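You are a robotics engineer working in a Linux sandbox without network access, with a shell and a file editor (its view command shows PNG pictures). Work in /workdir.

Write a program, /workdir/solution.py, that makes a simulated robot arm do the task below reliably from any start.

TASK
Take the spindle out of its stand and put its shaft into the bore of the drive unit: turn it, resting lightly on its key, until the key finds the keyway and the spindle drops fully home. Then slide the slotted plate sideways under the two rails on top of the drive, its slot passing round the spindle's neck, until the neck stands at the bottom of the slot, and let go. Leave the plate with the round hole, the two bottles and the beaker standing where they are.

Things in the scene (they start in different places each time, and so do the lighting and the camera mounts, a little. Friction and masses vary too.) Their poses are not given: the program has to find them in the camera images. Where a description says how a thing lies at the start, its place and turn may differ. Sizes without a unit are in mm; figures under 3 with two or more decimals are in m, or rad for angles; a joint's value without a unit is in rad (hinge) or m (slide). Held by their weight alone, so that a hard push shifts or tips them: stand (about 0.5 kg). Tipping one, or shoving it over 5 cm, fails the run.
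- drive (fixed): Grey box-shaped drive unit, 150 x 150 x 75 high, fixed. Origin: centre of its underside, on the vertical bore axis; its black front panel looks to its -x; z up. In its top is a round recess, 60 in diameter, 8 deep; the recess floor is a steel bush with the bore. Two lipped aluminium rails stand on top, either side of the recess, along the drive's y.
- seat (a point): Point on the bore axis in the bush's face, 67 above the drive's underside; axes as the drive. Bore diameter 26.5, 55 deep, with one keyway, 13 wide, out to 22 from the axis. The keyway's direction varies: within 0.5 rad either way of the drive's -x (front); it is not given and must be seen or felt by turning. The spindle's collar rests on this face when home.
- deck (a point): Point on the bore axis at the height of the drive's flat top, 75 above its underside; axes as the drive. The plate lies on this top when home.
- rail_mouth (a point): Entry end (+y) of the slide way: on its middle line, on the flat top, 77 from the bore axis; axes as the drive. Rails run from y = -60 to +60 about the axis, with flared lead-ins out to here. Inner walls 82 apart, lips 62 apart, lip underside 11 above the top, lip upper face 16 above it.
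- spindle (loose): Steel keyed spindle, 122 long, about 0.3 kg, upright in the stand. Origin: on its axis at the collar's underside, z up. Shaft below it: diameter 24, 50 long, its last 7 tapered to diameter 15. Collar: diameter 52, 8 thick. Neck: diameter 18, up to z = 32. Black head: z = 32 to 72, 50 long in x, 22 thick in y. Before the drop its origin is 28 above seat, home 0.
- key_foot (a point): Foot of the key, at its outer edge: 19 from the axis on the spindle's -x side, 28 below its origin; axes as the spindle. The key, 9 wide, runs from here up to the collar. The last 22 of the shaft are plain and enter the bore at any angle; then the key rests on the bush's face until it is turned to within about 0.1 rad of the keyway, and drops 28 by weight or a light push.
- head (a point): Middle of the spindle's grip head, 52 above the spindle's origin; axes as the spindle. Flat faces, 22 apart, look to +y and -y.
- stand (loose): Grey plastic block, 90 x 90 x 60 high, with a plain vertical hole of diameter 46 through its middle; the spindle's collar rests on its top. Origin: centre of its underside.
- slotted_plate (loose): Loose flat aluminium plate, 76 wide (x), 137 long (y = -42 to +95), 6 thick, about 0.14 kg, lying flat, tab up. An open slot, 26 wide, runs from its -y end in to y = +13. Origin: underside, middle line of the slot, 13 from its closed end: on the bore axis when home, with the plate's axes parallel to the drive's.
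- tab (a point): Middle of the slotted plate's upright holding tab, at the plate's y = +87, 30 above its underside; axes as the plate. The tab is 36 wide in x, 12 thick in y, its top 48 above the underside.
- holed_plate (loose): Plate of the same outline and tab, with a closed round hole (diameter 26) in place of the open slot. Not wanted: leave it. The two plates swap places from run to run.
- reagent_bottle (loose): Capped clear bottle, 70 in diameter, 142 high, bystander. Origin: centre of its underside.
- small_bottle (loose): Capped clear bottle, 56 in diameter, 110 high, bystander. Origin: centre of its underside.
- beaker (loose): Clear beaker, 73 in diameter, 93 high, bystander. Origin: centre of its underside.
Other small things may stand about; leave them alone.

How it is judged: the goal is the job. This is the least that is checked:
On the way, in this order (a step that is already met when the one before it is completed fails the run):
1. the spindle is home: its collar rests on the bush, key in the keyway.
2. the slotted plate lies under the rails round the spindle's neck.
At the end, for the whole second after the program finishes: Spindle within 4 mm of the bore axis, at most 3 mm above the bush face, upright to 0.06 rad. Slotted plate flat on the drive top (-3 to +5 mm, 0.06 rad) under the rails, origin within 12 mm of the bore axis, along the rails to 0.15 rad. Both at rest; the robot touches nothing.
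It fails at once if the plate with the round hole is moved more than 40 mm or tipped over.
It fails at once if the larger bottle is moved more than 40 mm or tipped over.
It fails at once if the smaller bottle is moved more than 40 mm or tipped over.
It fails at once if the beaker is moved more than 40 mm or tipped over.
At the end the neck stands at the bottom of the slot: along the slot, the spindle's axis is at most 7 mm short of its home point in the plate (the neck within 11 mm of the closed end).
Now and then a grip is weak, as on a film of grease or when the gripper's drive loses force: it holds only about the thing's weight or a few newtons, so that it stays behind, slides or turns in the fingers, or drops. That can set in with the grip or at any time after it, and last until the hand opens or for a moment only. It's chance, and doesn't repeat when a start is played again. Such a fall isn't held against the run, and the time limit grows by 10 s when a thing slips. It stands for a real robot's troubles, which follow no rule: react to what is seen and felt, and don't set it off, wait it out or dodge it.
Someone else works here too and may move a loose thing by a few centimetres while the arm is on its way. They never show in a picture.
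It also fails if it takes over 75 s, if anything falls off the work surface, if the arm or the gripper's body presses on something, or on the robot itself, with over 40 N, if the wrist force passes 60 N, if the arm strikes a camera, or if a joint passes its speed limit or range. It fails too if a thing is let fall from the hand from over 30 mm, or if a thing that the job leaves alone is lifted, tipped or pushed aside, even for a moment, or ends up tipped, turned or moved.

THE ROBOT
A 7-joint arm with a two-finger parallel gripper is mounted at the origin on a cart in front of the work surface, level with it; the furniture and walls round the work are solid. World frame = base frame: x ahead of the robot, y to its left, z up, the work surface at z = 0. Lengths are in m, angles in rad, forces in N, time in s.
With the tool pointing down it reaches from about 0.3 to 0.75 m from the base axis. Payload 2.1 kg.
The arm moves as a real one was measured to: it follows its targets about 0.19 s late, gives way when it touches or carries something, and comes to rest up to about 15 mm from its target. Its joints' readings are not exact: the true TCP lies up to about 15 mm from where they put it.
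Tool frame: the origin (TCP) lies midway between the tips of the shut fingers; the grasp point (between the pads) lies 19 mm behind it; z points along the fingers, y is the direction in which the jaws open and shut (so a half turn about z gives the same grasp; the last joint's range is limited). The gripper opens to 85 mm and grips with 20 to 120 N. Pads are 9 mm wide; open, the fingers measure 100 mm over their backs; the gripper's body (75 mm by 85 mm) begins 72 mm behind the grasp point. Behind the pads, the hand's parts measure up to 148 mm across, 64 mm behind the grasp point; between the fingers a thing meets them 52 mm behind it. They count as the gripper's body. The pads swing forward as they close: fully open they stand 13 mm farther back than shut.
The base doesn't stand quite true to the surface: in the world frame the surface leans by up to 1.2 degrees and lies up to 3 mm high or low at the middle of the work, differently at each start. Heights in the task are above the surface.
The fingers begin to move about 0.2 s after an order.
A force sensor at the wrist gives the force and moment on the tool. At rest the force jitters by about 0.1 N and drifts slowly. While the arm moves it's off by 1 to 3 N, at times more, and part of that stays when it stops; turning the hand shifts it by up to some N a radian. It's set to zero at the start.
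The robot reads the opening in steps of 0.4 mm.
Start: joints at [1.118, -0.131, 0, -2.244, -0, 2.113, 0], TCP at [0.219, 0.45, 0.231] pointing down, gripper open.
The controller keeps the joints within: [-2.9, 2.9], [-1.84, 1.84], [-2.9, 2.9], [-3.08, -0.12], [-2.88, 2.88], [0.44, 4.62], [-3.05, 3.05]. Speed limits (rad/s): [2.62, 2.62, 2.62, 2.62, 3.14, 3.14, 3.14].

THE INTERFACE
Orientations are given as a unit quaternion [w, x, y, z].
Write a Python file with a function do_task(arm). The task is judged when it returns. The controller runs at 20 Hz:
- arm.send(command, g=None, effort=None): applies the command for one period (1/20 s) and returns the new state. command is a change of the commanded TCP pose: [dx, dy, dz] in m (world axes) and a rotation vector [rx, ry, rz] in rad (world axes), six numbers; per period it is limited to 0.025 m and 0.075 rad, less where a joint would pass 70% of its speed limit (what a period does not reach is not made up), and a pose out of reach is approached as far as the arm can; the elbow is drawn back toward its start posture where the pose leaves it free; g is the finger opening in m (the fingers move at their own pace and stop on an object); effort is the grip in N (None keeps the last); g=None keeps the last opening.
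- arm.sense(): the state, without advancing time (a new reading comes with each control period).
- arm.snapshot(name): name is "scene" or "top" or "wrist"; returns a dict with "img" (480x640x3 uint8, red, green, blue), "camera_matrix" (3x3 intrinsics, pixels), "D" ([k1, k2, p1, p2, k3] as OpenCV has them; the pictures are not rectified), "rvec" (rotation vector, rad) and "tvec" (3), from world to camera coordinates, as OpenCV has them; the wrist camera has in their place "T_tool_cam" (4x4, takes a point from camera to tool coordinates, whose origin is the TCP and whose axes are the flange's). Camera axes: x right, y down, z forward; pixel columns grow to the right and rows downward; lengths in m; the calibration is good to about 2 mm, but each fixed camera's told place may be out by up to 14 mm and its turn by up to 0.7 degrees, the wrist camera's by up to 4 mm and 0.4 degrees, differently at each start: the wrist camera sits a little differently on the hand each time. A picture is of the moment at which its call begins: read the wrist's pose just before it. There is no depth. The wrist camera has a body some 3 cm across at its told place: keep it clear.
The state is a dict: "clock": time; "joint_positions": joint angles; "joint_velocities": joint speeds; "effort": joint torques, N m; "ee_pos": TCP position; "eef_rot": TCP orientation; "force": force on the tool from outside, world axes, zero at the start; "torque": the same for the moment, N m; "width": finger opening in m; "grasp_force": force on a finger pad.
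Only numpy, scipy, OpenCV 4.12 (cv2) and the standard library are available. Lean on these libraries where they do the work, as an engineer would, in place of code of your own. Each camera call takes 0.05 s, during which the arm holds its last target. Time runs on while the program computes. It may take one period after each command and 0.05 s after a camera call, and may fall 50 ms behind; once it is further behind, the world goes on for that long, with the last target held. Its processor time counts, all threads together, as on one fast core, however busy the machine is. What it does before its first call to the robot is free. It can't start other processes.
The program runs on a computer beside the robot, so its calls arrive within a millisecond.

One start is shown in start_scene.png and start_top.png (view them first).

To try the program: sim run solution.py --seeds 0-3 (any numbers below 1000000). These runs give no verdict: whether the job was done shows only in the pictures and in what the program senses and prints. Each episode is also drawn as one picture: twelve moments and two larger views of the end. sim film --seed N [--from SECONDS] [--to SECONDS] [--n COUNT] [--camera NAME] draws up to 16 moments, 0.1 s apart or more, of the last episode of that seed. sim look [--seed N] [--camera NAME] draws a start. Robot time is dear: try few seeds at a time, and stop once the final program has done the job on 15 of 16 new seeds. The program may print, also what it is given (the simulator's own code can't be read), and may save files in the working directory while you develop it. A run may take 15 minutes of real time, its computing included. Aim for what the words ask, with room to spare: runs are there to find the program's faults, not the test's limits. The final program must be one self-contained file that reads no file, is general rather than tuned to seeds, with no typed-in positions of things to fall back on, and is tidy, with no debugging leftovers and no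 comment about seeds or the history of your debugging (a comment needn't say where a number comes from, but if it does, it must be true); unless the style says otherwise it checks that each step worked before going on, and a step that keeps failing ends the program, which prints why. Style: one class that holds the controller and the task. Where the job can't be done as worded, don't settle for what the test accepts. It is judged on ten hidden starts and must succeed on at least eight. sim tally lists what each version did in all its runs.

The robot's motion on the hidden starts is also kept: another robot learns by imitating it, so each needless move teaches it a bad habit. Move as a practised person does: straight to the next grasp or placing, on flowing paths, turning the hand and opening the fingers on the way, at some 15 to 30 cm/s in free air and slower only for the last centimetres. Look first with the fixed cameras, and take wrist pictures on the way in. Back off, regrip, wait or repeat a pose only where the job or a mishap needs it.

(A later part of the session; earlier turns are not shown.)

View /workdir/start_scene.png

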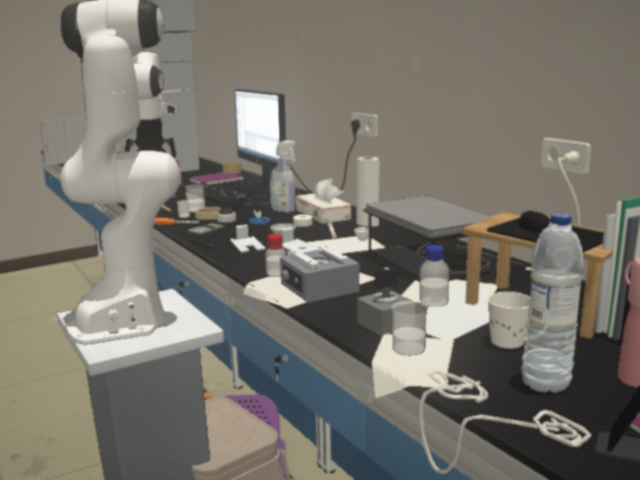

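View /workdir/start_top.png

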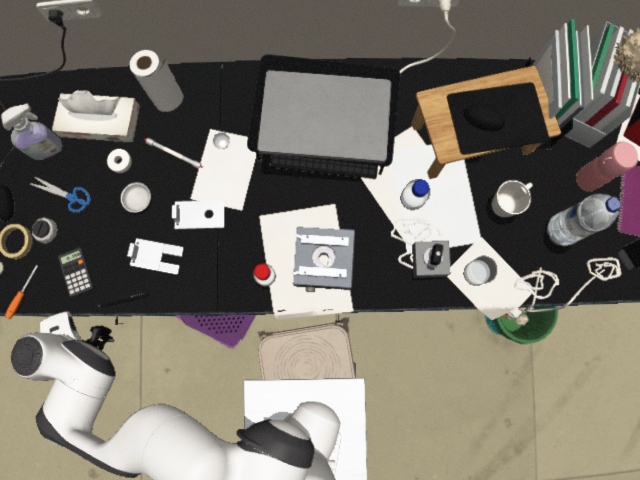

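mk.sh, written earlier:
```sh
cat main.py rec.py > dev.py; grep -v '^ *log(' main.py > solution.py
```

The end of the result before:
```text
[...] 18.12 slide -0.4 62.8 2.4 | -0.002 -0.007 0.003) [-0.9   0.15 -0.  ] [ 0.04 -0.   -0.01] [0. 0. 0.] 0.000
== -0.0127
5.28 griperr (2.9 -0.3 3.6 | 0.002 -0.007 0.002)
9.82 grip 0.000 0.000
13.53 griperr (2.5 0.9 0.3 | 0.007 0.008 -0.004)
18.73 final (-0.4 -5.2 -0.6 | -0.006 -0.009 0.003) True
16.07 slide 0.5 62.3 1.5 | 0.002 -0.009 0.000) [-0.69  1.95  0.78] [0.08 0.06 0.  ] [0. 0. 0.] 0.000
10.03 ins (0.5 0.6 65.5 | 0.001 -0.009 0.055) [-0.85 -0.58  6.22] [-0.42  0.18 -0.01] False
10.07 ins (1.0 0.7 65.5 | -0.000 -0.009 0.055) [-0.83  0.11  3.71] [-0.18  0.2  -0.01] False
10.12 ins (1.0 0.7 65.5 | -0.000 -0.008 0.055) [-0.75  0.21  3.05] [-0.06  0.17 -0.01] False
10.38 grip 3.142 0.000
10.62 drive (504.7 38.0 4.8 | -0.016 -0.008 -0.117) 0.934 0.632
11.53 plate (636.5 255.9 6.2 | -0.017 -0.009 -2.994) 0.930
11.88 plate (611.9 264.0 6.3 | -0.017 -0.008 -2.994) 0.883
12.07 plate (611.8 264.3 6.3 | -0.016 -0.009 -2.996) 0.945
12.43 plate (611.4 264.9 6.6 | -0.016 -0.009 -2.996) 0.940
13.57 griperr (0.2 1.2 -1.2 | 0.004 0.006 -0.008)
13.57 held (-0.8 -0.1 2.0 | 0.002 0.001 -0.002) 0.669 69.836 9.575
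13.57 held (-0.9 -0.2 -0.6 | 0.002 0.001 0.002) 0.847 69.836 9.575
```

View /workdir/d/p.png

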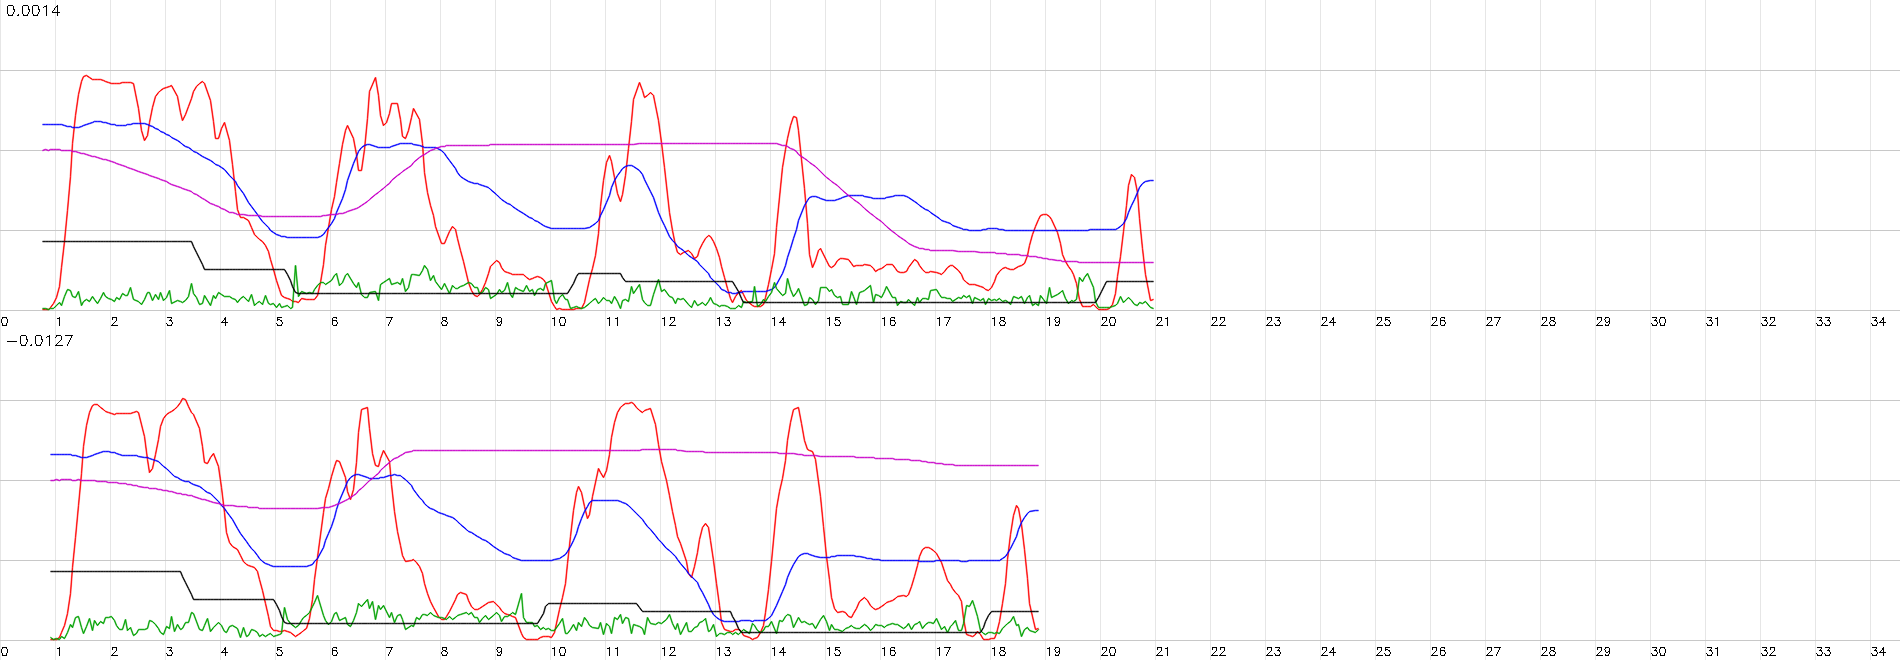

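```bash
cd /workdir && sh mk.sh && python3 -m pyflakes solution.py; grep -nE "log\(|seed|debug|open\(" solution.py; cat ends.py; sim run solution.py --seeds 200-203 | grep -v drawn | sed 's/(forces smoothed.*limit)//'; python3 ends.py 200 201 202 203
```

View /workdir/d/e.png

```text
import sys,cv2,numpy as np,glob,os
ims=[]
for k in sys.argv[1:]:
    im=cv2.imread(max(glob.glob(f'pics/film_*_{k}.png'),key=os.path.getmtime))[675:]
    im=np.hstack([cv2.convertScaleAbs(im[:,:600],alpha=1.3)[40:400,40:560],cv2.resize(im[130:310,690:1110],None,fx=2,fy=2)[:,100:]]);im=cv2.resize(im,None,fx=.75,fy=.75,interpolation=cv2.INTER_AREA);cv2.putText(im,k,(5,25),0,.9,(0,255,255),2);ims.append(im)
if len(ims)%2: ims.append(ims[0]*0)
cv2.imwrite('d/e.png',np.vstack([np.hstack(ims[i:i+2]) for i in range(0,len(ims),2)]))
seed 200: ran (20.57 s, 0.72 s of it while the program computed)
  peaks : {'wrist_N': 7.02, 'joint_speed': 0.32}
  printed:
    Done: the spindle is home and the plate is round its neck.
seed 201: ran (21.5 s, 0.7 s of it while the program computed)
  peaks : {'wrist_N': 4.79, 'joint_speed': 0.3}
  printed:
    Done: the spindle is home and the plate is round its neck.
seed 202: ran (19.73 s, 0.43 s of it while the program computed)
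  peaks : {'wrist_N': 4.56, 'joint_speed': 0.35}
  printed:
    Done: the spindle is home and the plate is round its neck.
seed 203: ran (19.58 s, 0.68 s of it while the program computed)
  peaks : {'wrist_N': 5.93, 'joint_speed': 0.58}; upsets: ['slotted_plate was moved 23 mm at 11.1 s']
  printed:
    Done: the spindle is home and the plate is round its neck.
4 run
```

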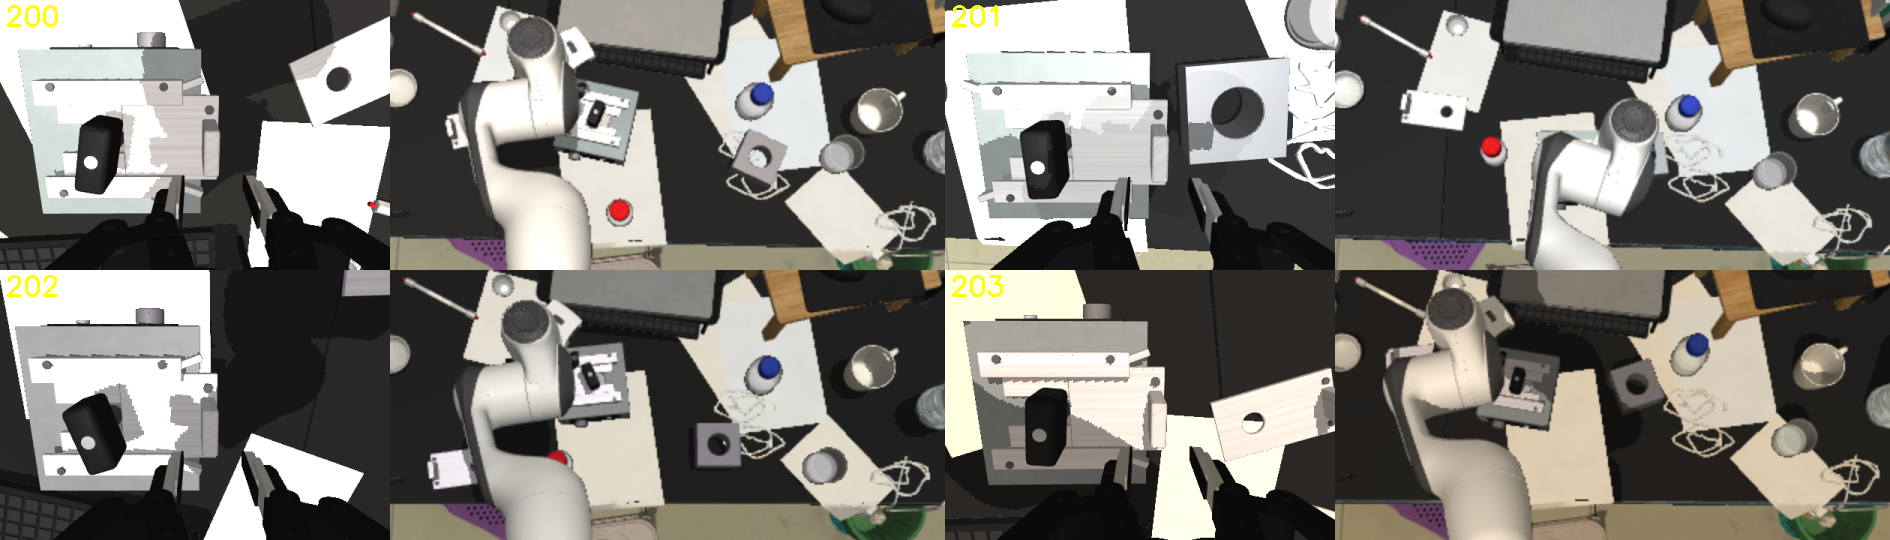

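```bash
cd /workdir && python3 - <<'E'
import pickle,glob,numpy as np
exec(open('solution.py').read())
c=pickle.load(open('d/c0.pkl','rb')); print(type(c), c.keys() if hasattr(c,'keys') else [type(x) for x in c])
E
cat cap.py; sim look --seed 201 --camera top
```

```text
<class 'dict'> dict_keys(['s', 'top', 'scene', 'wrist'])
import pickle, os, glob
def do_task(arm):
    s=arm.sense()
    d={'s':s}
    for n in ('top','scene','wrist'): d[n]=arm.snapshot(n)
    k=len(glob.glob('/workdir/d/c*.pkl'))
    pickle.dump(d,open(f'/workdir/d/c{k}.pkl','wb'))
    print(k,s)
    for n in ('top','scene','wrist'): print(n,{a:b for a,b in d[n].items() if a!='img'})
picture: /workdir/pics/look_1.png
```

```bash
cd /workdir && cat > lane.py <<'E'
import pickle,glob,numpy as np
exec(open('solution.py').read())
class A:
    def __init__(s,d): s.d=d
    def sense(s): return s.d['s']
    def snapshot(s,n): return s.d[n]
for f in sorted(glob.glob('d/c*.pkl')):
    r=Robot(A(pickle.load(open(f,'rb')))); r.survey()
    T=r.bottles[0][0]; print(f,'%.4f'%r.arm.d['top']['tvec'][0],(T[:2,3]*1e3).round(),(apply(r.drive,T[:3,3])[:2]*1e3).round(),'drive',(r.drive[:2,3]*1e3).round(),round(yaw_of(r.drive),2),r.choose_way())
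E
python3 lane.py
```

View /workdir/pics/look_1.png

```text
d/c0.pkl -0.0253 [ -39. -162.] [396. -92.] drive [480.  52.] -0.29 0.0
d/c1.pkl -0.0403 [-88. 137.] [392.  72.] drive [486. -60.] 0.05 0.0
d/c10.pkl -0.0396 [-131.   26.] [421. -75.] drive [ 543. -129.] -0.22 0.0
d/c11.pkl -0.0423 [ -93. -130.] [377. -54.] drive [501.  45.] -0.28 0.0
d/c12.pkl -0.0161 [-133.   -2.] [378.  63.] drive [507.  95.] 0.23 0.0
d/c13.pkl -0.0488 [-102. -126.] [412.  33.] drive [536. 137.] -0.2 0.0
d/c14.pkl -0.0237 [-128. -119.] [380. -50.] drive [536.  30.] -0.27 0.0
d/c15.pkl -0.0127 [ -66. -159.] [429. -93.] drive [517.  54.] -0.14 0.0
d/c16.pkl -0.0177 [-78. 165.] [394.  74.] drive [458. -98.] -0.09 0.0
d/c17.pkl -0.0211 [-37. 139.] [466. 106.] drive [466. -38.] -0.26 3.141592653589793
d/c18.pkl -0.0439 [-144.  -64.] [ 374. -114.] drive [523. -64.] -0.09 0.0
d/c19.pkl -0.0137 [-176.  -63.] [386.  -4.] drive [572.  14.] -0.25 0.0
d/c2.pkl -0.0228 [-111. -200.] [ 380. -115.] drive [434. 108.] 0.27 0.0
d/c20.pkl -0.0614 [-115. -119.] [ 375. -152.] drive [487. -31.] 0.02 0.0
d/c21.pkl -0.0517 [-128. -115.] [393.  52.] drive [545. 132.] -0.25 0.0
d/c22.pkl -0.0448 [-176.   81.] [394.  23.] drive [577. -43.] 0.09 0.0
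d/c23.pkl -0.0775 [-228.  112.] [381.  77.] drive [577. -86.] -0.24 0.0
d/c24.pkl -0.0131 [-29. 149.] [445. 194.] drive [475.  45.] 0.01 3.141592653589793
d/c25.pkl -0.0702 [-176.   26.] [374. -88.] drive [ 548. -127.] -0.07 0.0
d/c26.pkl -0.0326 [-164.  -27.] [365.  25.] drive [525.  72.] 0.12 0.0
d/c27.pkl -0.0764 [-221. -109.] [387. -14.] drive [618.  72.] -0.1 0.0
d/c28.pkl -0.0359 [-138.   32.] [414.  58.] drive [539.  -9.] -0.27 0.0
d/c29.pkl -0.0408 [-212.   17.] [389. -28.] drive [597. -71.] -0.13 0.0
d/c3.pkl -0.0198 [-173.  -95.] [412. -82.] drive [603. -32.] -0.25 0.0
d/c4.pkl -0.0266 [ -89. -144.] [364. -46.] drive [485.  73.] -0.24 0.0
d/c5.pkl -0.0302 [-193.   49.] [389.  42.] drive [573. -33.] -0.14 0.0
d/c6.pkl -0.0572 [-170. -118.] [398. -41.] drive [584.  49.] -0.16 0.0
d/c7.pkl -0.0654 [-144.   42.] [413.   8.] drive [553. -44.] -0.07 0.0
d/c8.pkl -0.0394 [-134.  -96.] [378. -78.] drive [494.  40.] 0.17 0.0
d/c9.pkl -0.0233 [-132.  -36.] [413. -24.] drive [538.  33.] 0.16 0.0
```

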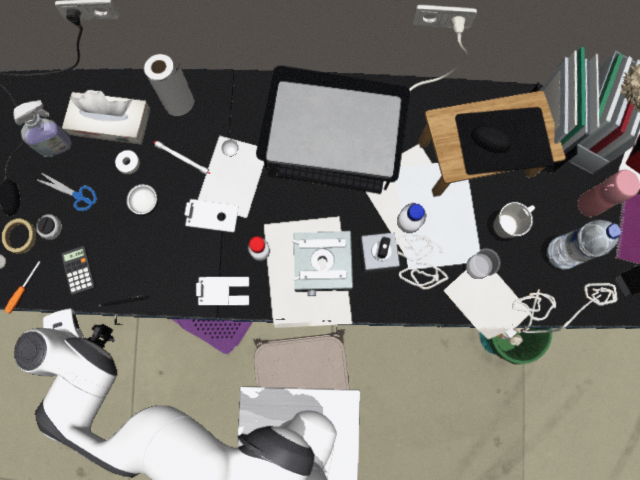

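```bash
cd /workdir && sim run solution.py --seeds 204-209 | grep -v drawn | sed 's/(forces smoothed.*limit)//'; python3 ends.py 204 205 206 207 208 209
```

View /workdir/d/e.png

```text
seed 204: ran (21.35 s, 0.6 s of it while the program computed)
  peaks : {'wrist_N': 4.79, 'joint_speed': 0.27}
  printed:
    Done: the spindle is home and the plate is round its neck.
seed 205: ran (20.58 s, 0.43 s of it while the program computed)
  peaks : {'wrist_N': 6.51, 'joint_speed': 0.41}; upsets: ['slotted_plate was moved 21 mm at 11.7 s']
  printed:
    Done: the spindle is home and the plate is round its neck.
seed 206: ran (22.51 s, 0.56 s of it while the program computed)
  peaks : {'wrist_N': 6.24, 'joint_speed': 0.4}; upsets: ['slotted_plate was moved 22 mm at 12.4 s']
  printed:
    Done: the spindle is home and the plate is round its neck.
seed 207: ran (23.57 s, 0.42 s of it while the program computed)
  peaks : {'wrist_N': 4.71, 'joint_speed': 0.42}; upsets: ['slotted_plate was moved 16 mm at 12.6 s']
  printed:
    Done: the spindle is home and the plate is round its neck.
seed 208: ran (23.95 s, 0.7 s of it while the program computed)
  peaks : {'wrist_N': 6.04, 'joint_speed': 0.41}
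  printed:
    Done: the spindle is home and the plate is round its neck.
seed 209: ran (22.08 s, 0.73 s of it while the program computed)
  peaks : {'wrist_N': 5.68, 'joint_speed': 0.35}
  printed:
    Done: the spindle is home and the plate is round its neck.
6 run
```

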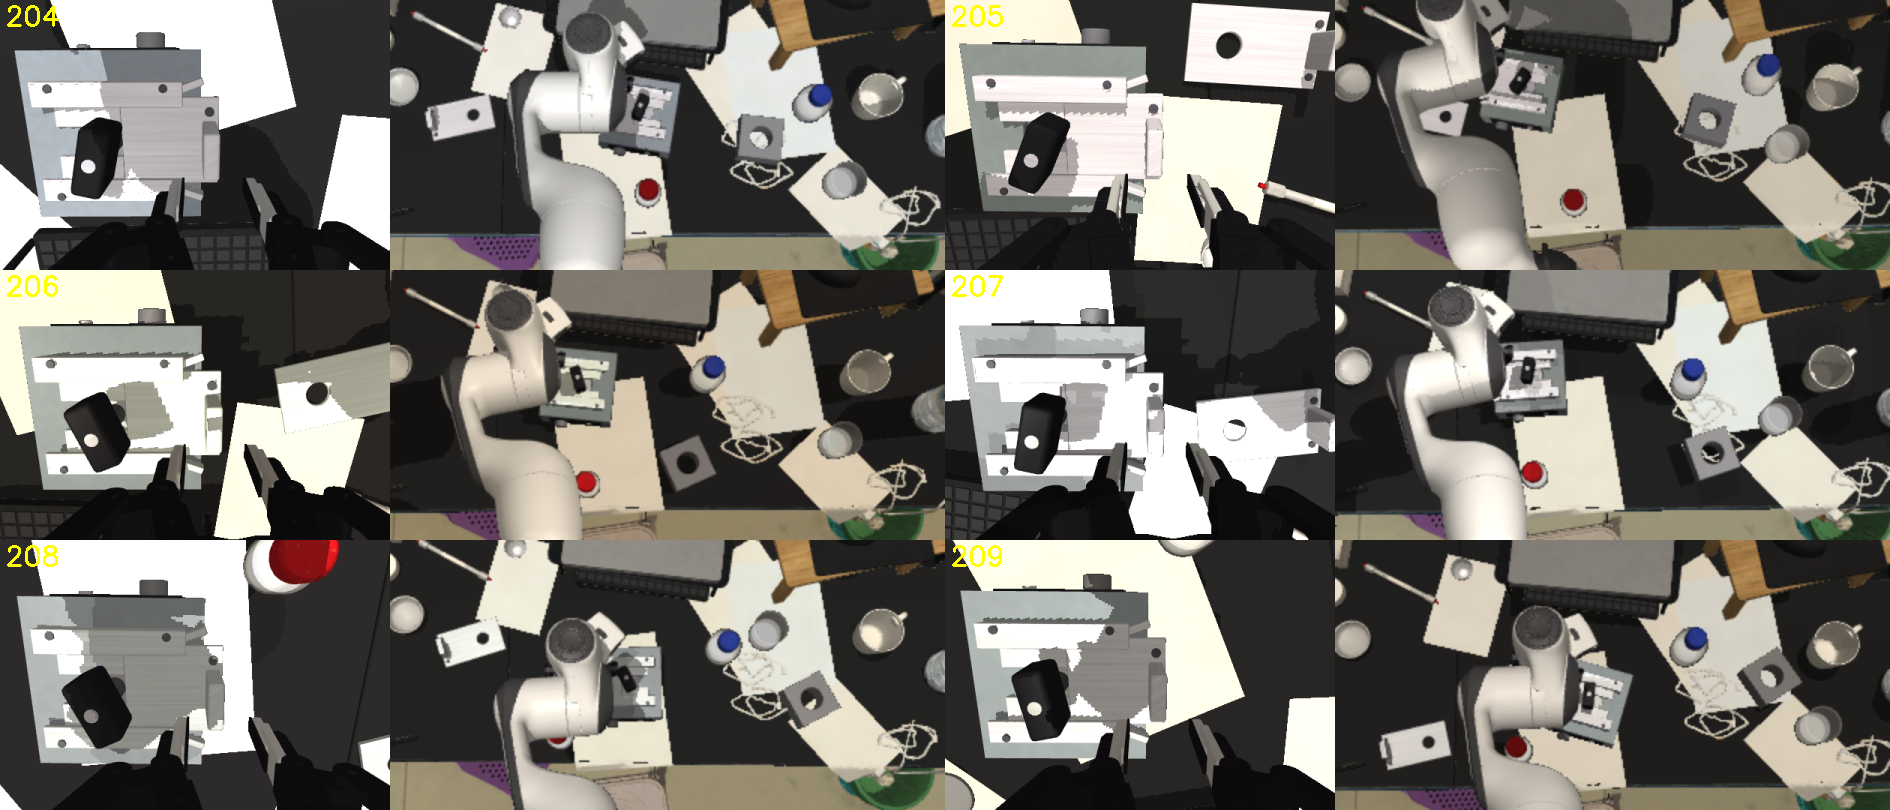

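```bash
cd /workdir && sim run solution.py --seeds 210-215 | grep -v drawn | sed 's/(forces smoothed.*limit)//'; python3 ends.py 210 211 212 213 214 215; sim tally | tail -6
```

View /workdir/d/e.png

```text
seed 210: ran (23.25 s, 0.95 s of it while the program computed)
  peaks : {'wrist_N': 5.12, 'joint_speed': 0.46}; upsets: ['slotted_plate was moved 23 mm at 13.4 s']
  printed:
    Done: the spindle is home and the plate is round its neck.
seed 211: ran (24.24 s, 0.79 s of it while the program computed)
  peaks : {'wrist_N': 4.59, 'joint_speed': 0.31}; upsets: ['slotted_plate was moved 22 mm at 12.3 s']
  printed:
    Trying again: the plate slipped in the fingers.
    Done: the spindle is home and the plate is round its neck.
seed 212: ran (20.68 s, 1.03 s of it while the program computed)
  peaks : {'wrist_N': 8.28, 'joint_speed': 0.37}
  printed:
    Done: the spindle is home and the plate is round its neck.
seed 213: ran (22.43 s, 0.78 s of it while the program computed)
  peaks : {'wrist_N': 7.17, 'joint_speed': 0.43}
  printed:
    Done: the spindle is home and the plate is round its neck.
seed 214: ran (21.17 s, 0.68 s of it while the program computed)
  peaks : {'wrist_N': 4.19, 'joint_speed': 0.56}; upsets: ['slotted_plate was moved 24 mm at 11.4 s']
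  printed:
    Done: the spindle is home and the plate is round its neck.
seed 215: ran (34.59 s, 1.04 s of it while the program computed)
  peaks : {'wrist_N': 5.44, 'joint_speed': 0.35}; upsets: ['slotted_plate was moved 25 mm at 14.2 s']
  printed:
    Trying again: the spindle slipped in the fingers.
    Trying again: the plate is not where it was.
    Done: the spindle is home and the plate is round its neck.
6 run
version 9, dev.py: 6 runs, on seeds 10-11,16-18,24; peak wrist force 8 N, highest fall 1 mm, largest shift of a thing to be left alone 0 mm
version 10, devi.py: 6 runs, on seeds 10-11,13,16-18; peak wrist force 24 N, highest fall 104 mm, largest shift of a thing to be left alone 3 mm
version 11, devi.py: 3 runs, on seeds 10-11,13; peak wrist force 7 N, highest fall 0 mm, largest shift of a thing to be left alone 2 mm
version 12, dev.py: 4 runs, on seeds 19,100-102; peak wrist force 10 N, highest fall 1 mm, largest shift of a thing to be left alone 0 mm
version 13, dev.py: 2 runs, on seeds 13,102; peak wrist force 7 N, highest fall 0 mm, largest shift of a thing to be left alone 0 mm
version 14, solution.py as it stands: 16 runs, on seeds 200-215; peak wrist force 8 N, highest fall 1 mm, largest shift of a thing to be left alone 0 mm
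```

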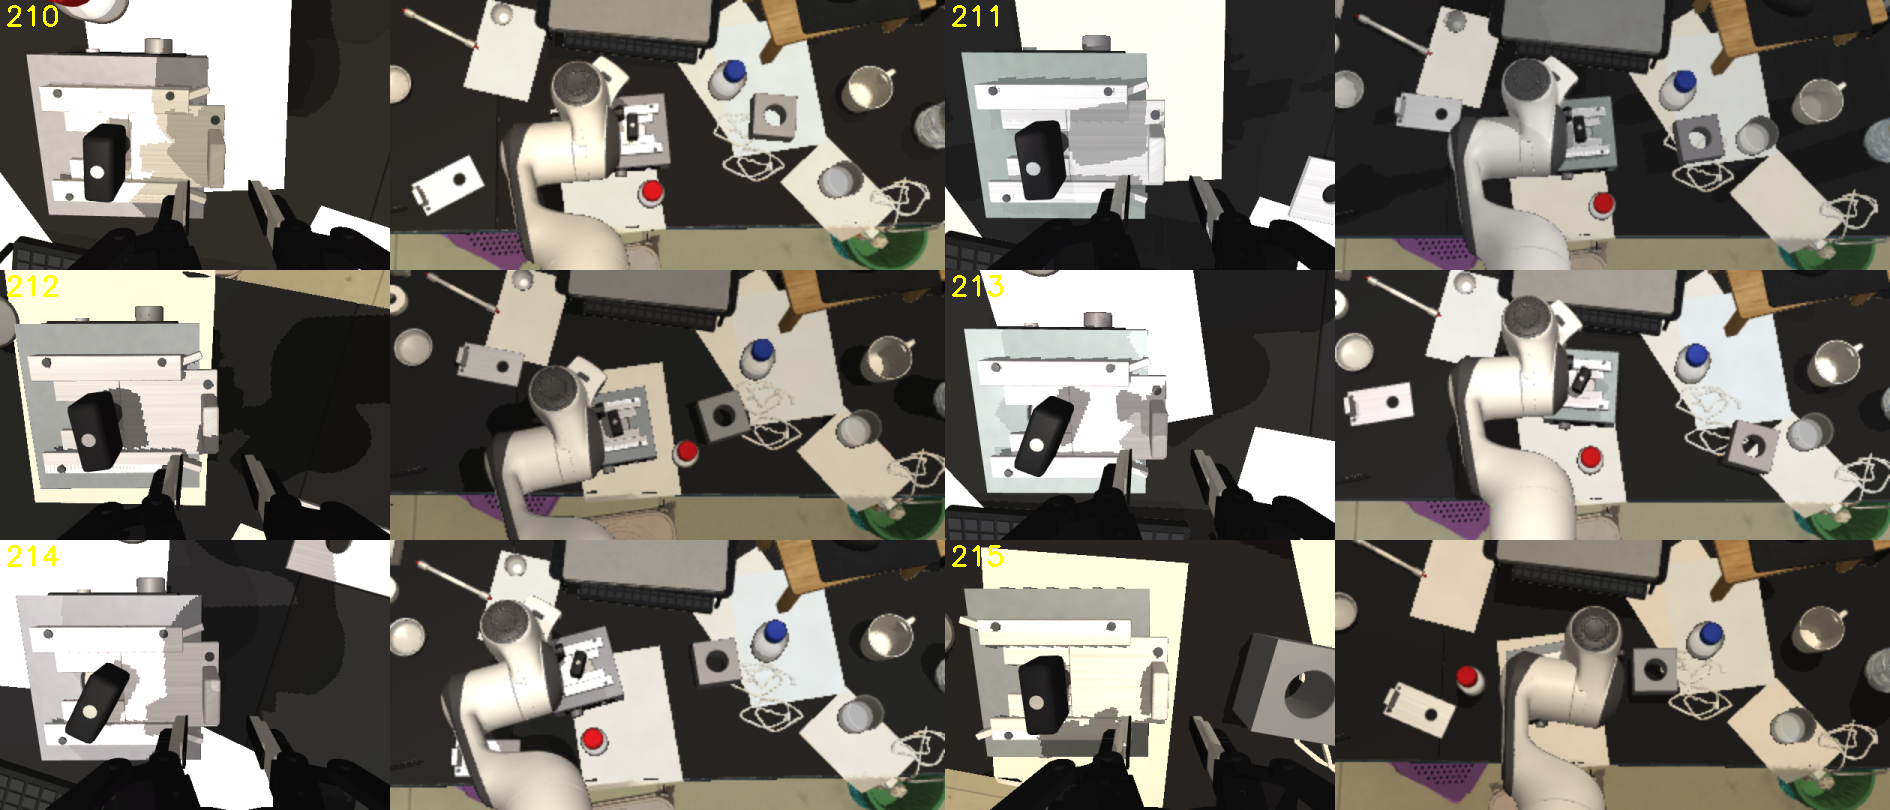

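```bash
cd /workdir && sim film --seed 215 --from 13.5 --to 24 --n 12 --camera wrist; sim film --seed 215 --from 4.5 --to 30 --n 16 --camera scene
```

```text
picture: /workdir/pics/part_0_215.png
picture: /workdir/pics/part_1_215.png
```

View /workdir/pics/part_0_215.png

View /workdir/pics/part_1_215.png

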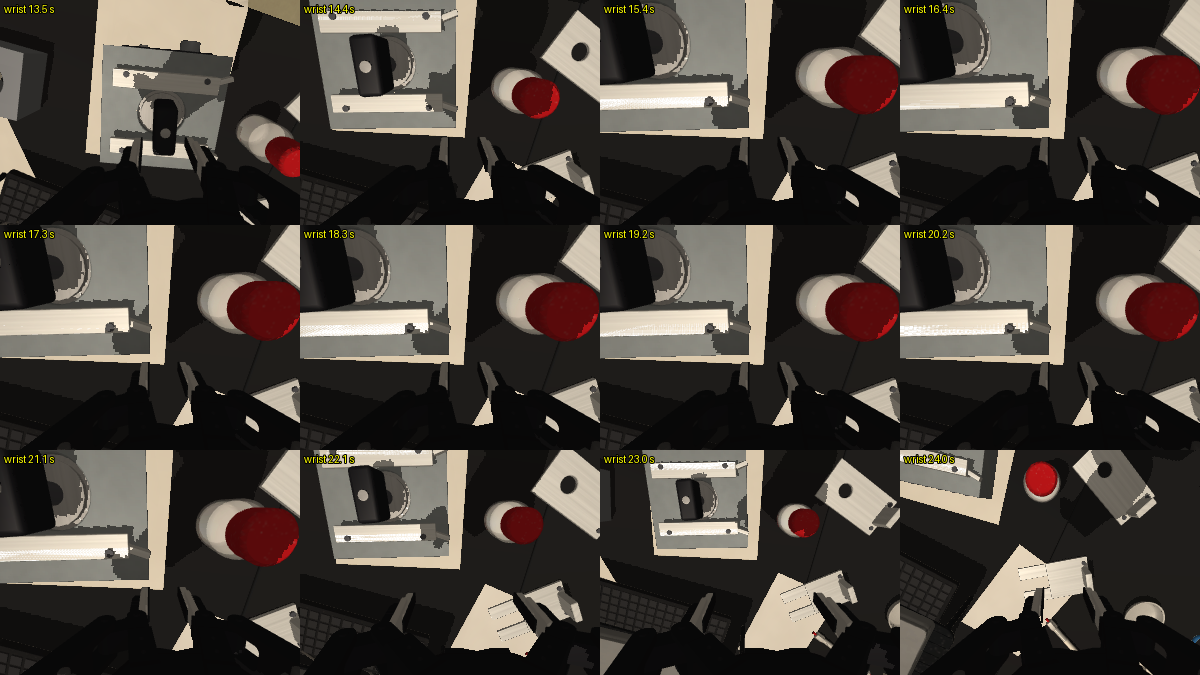

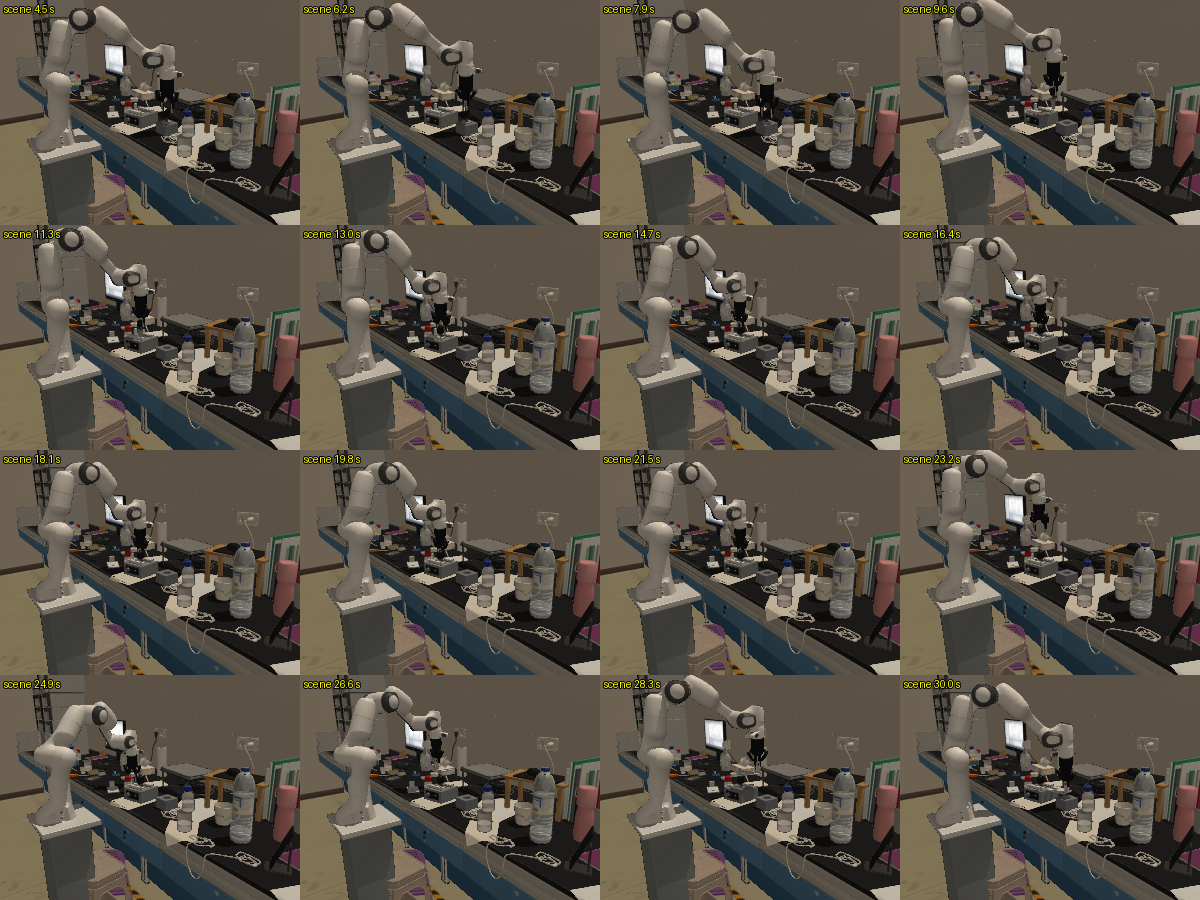

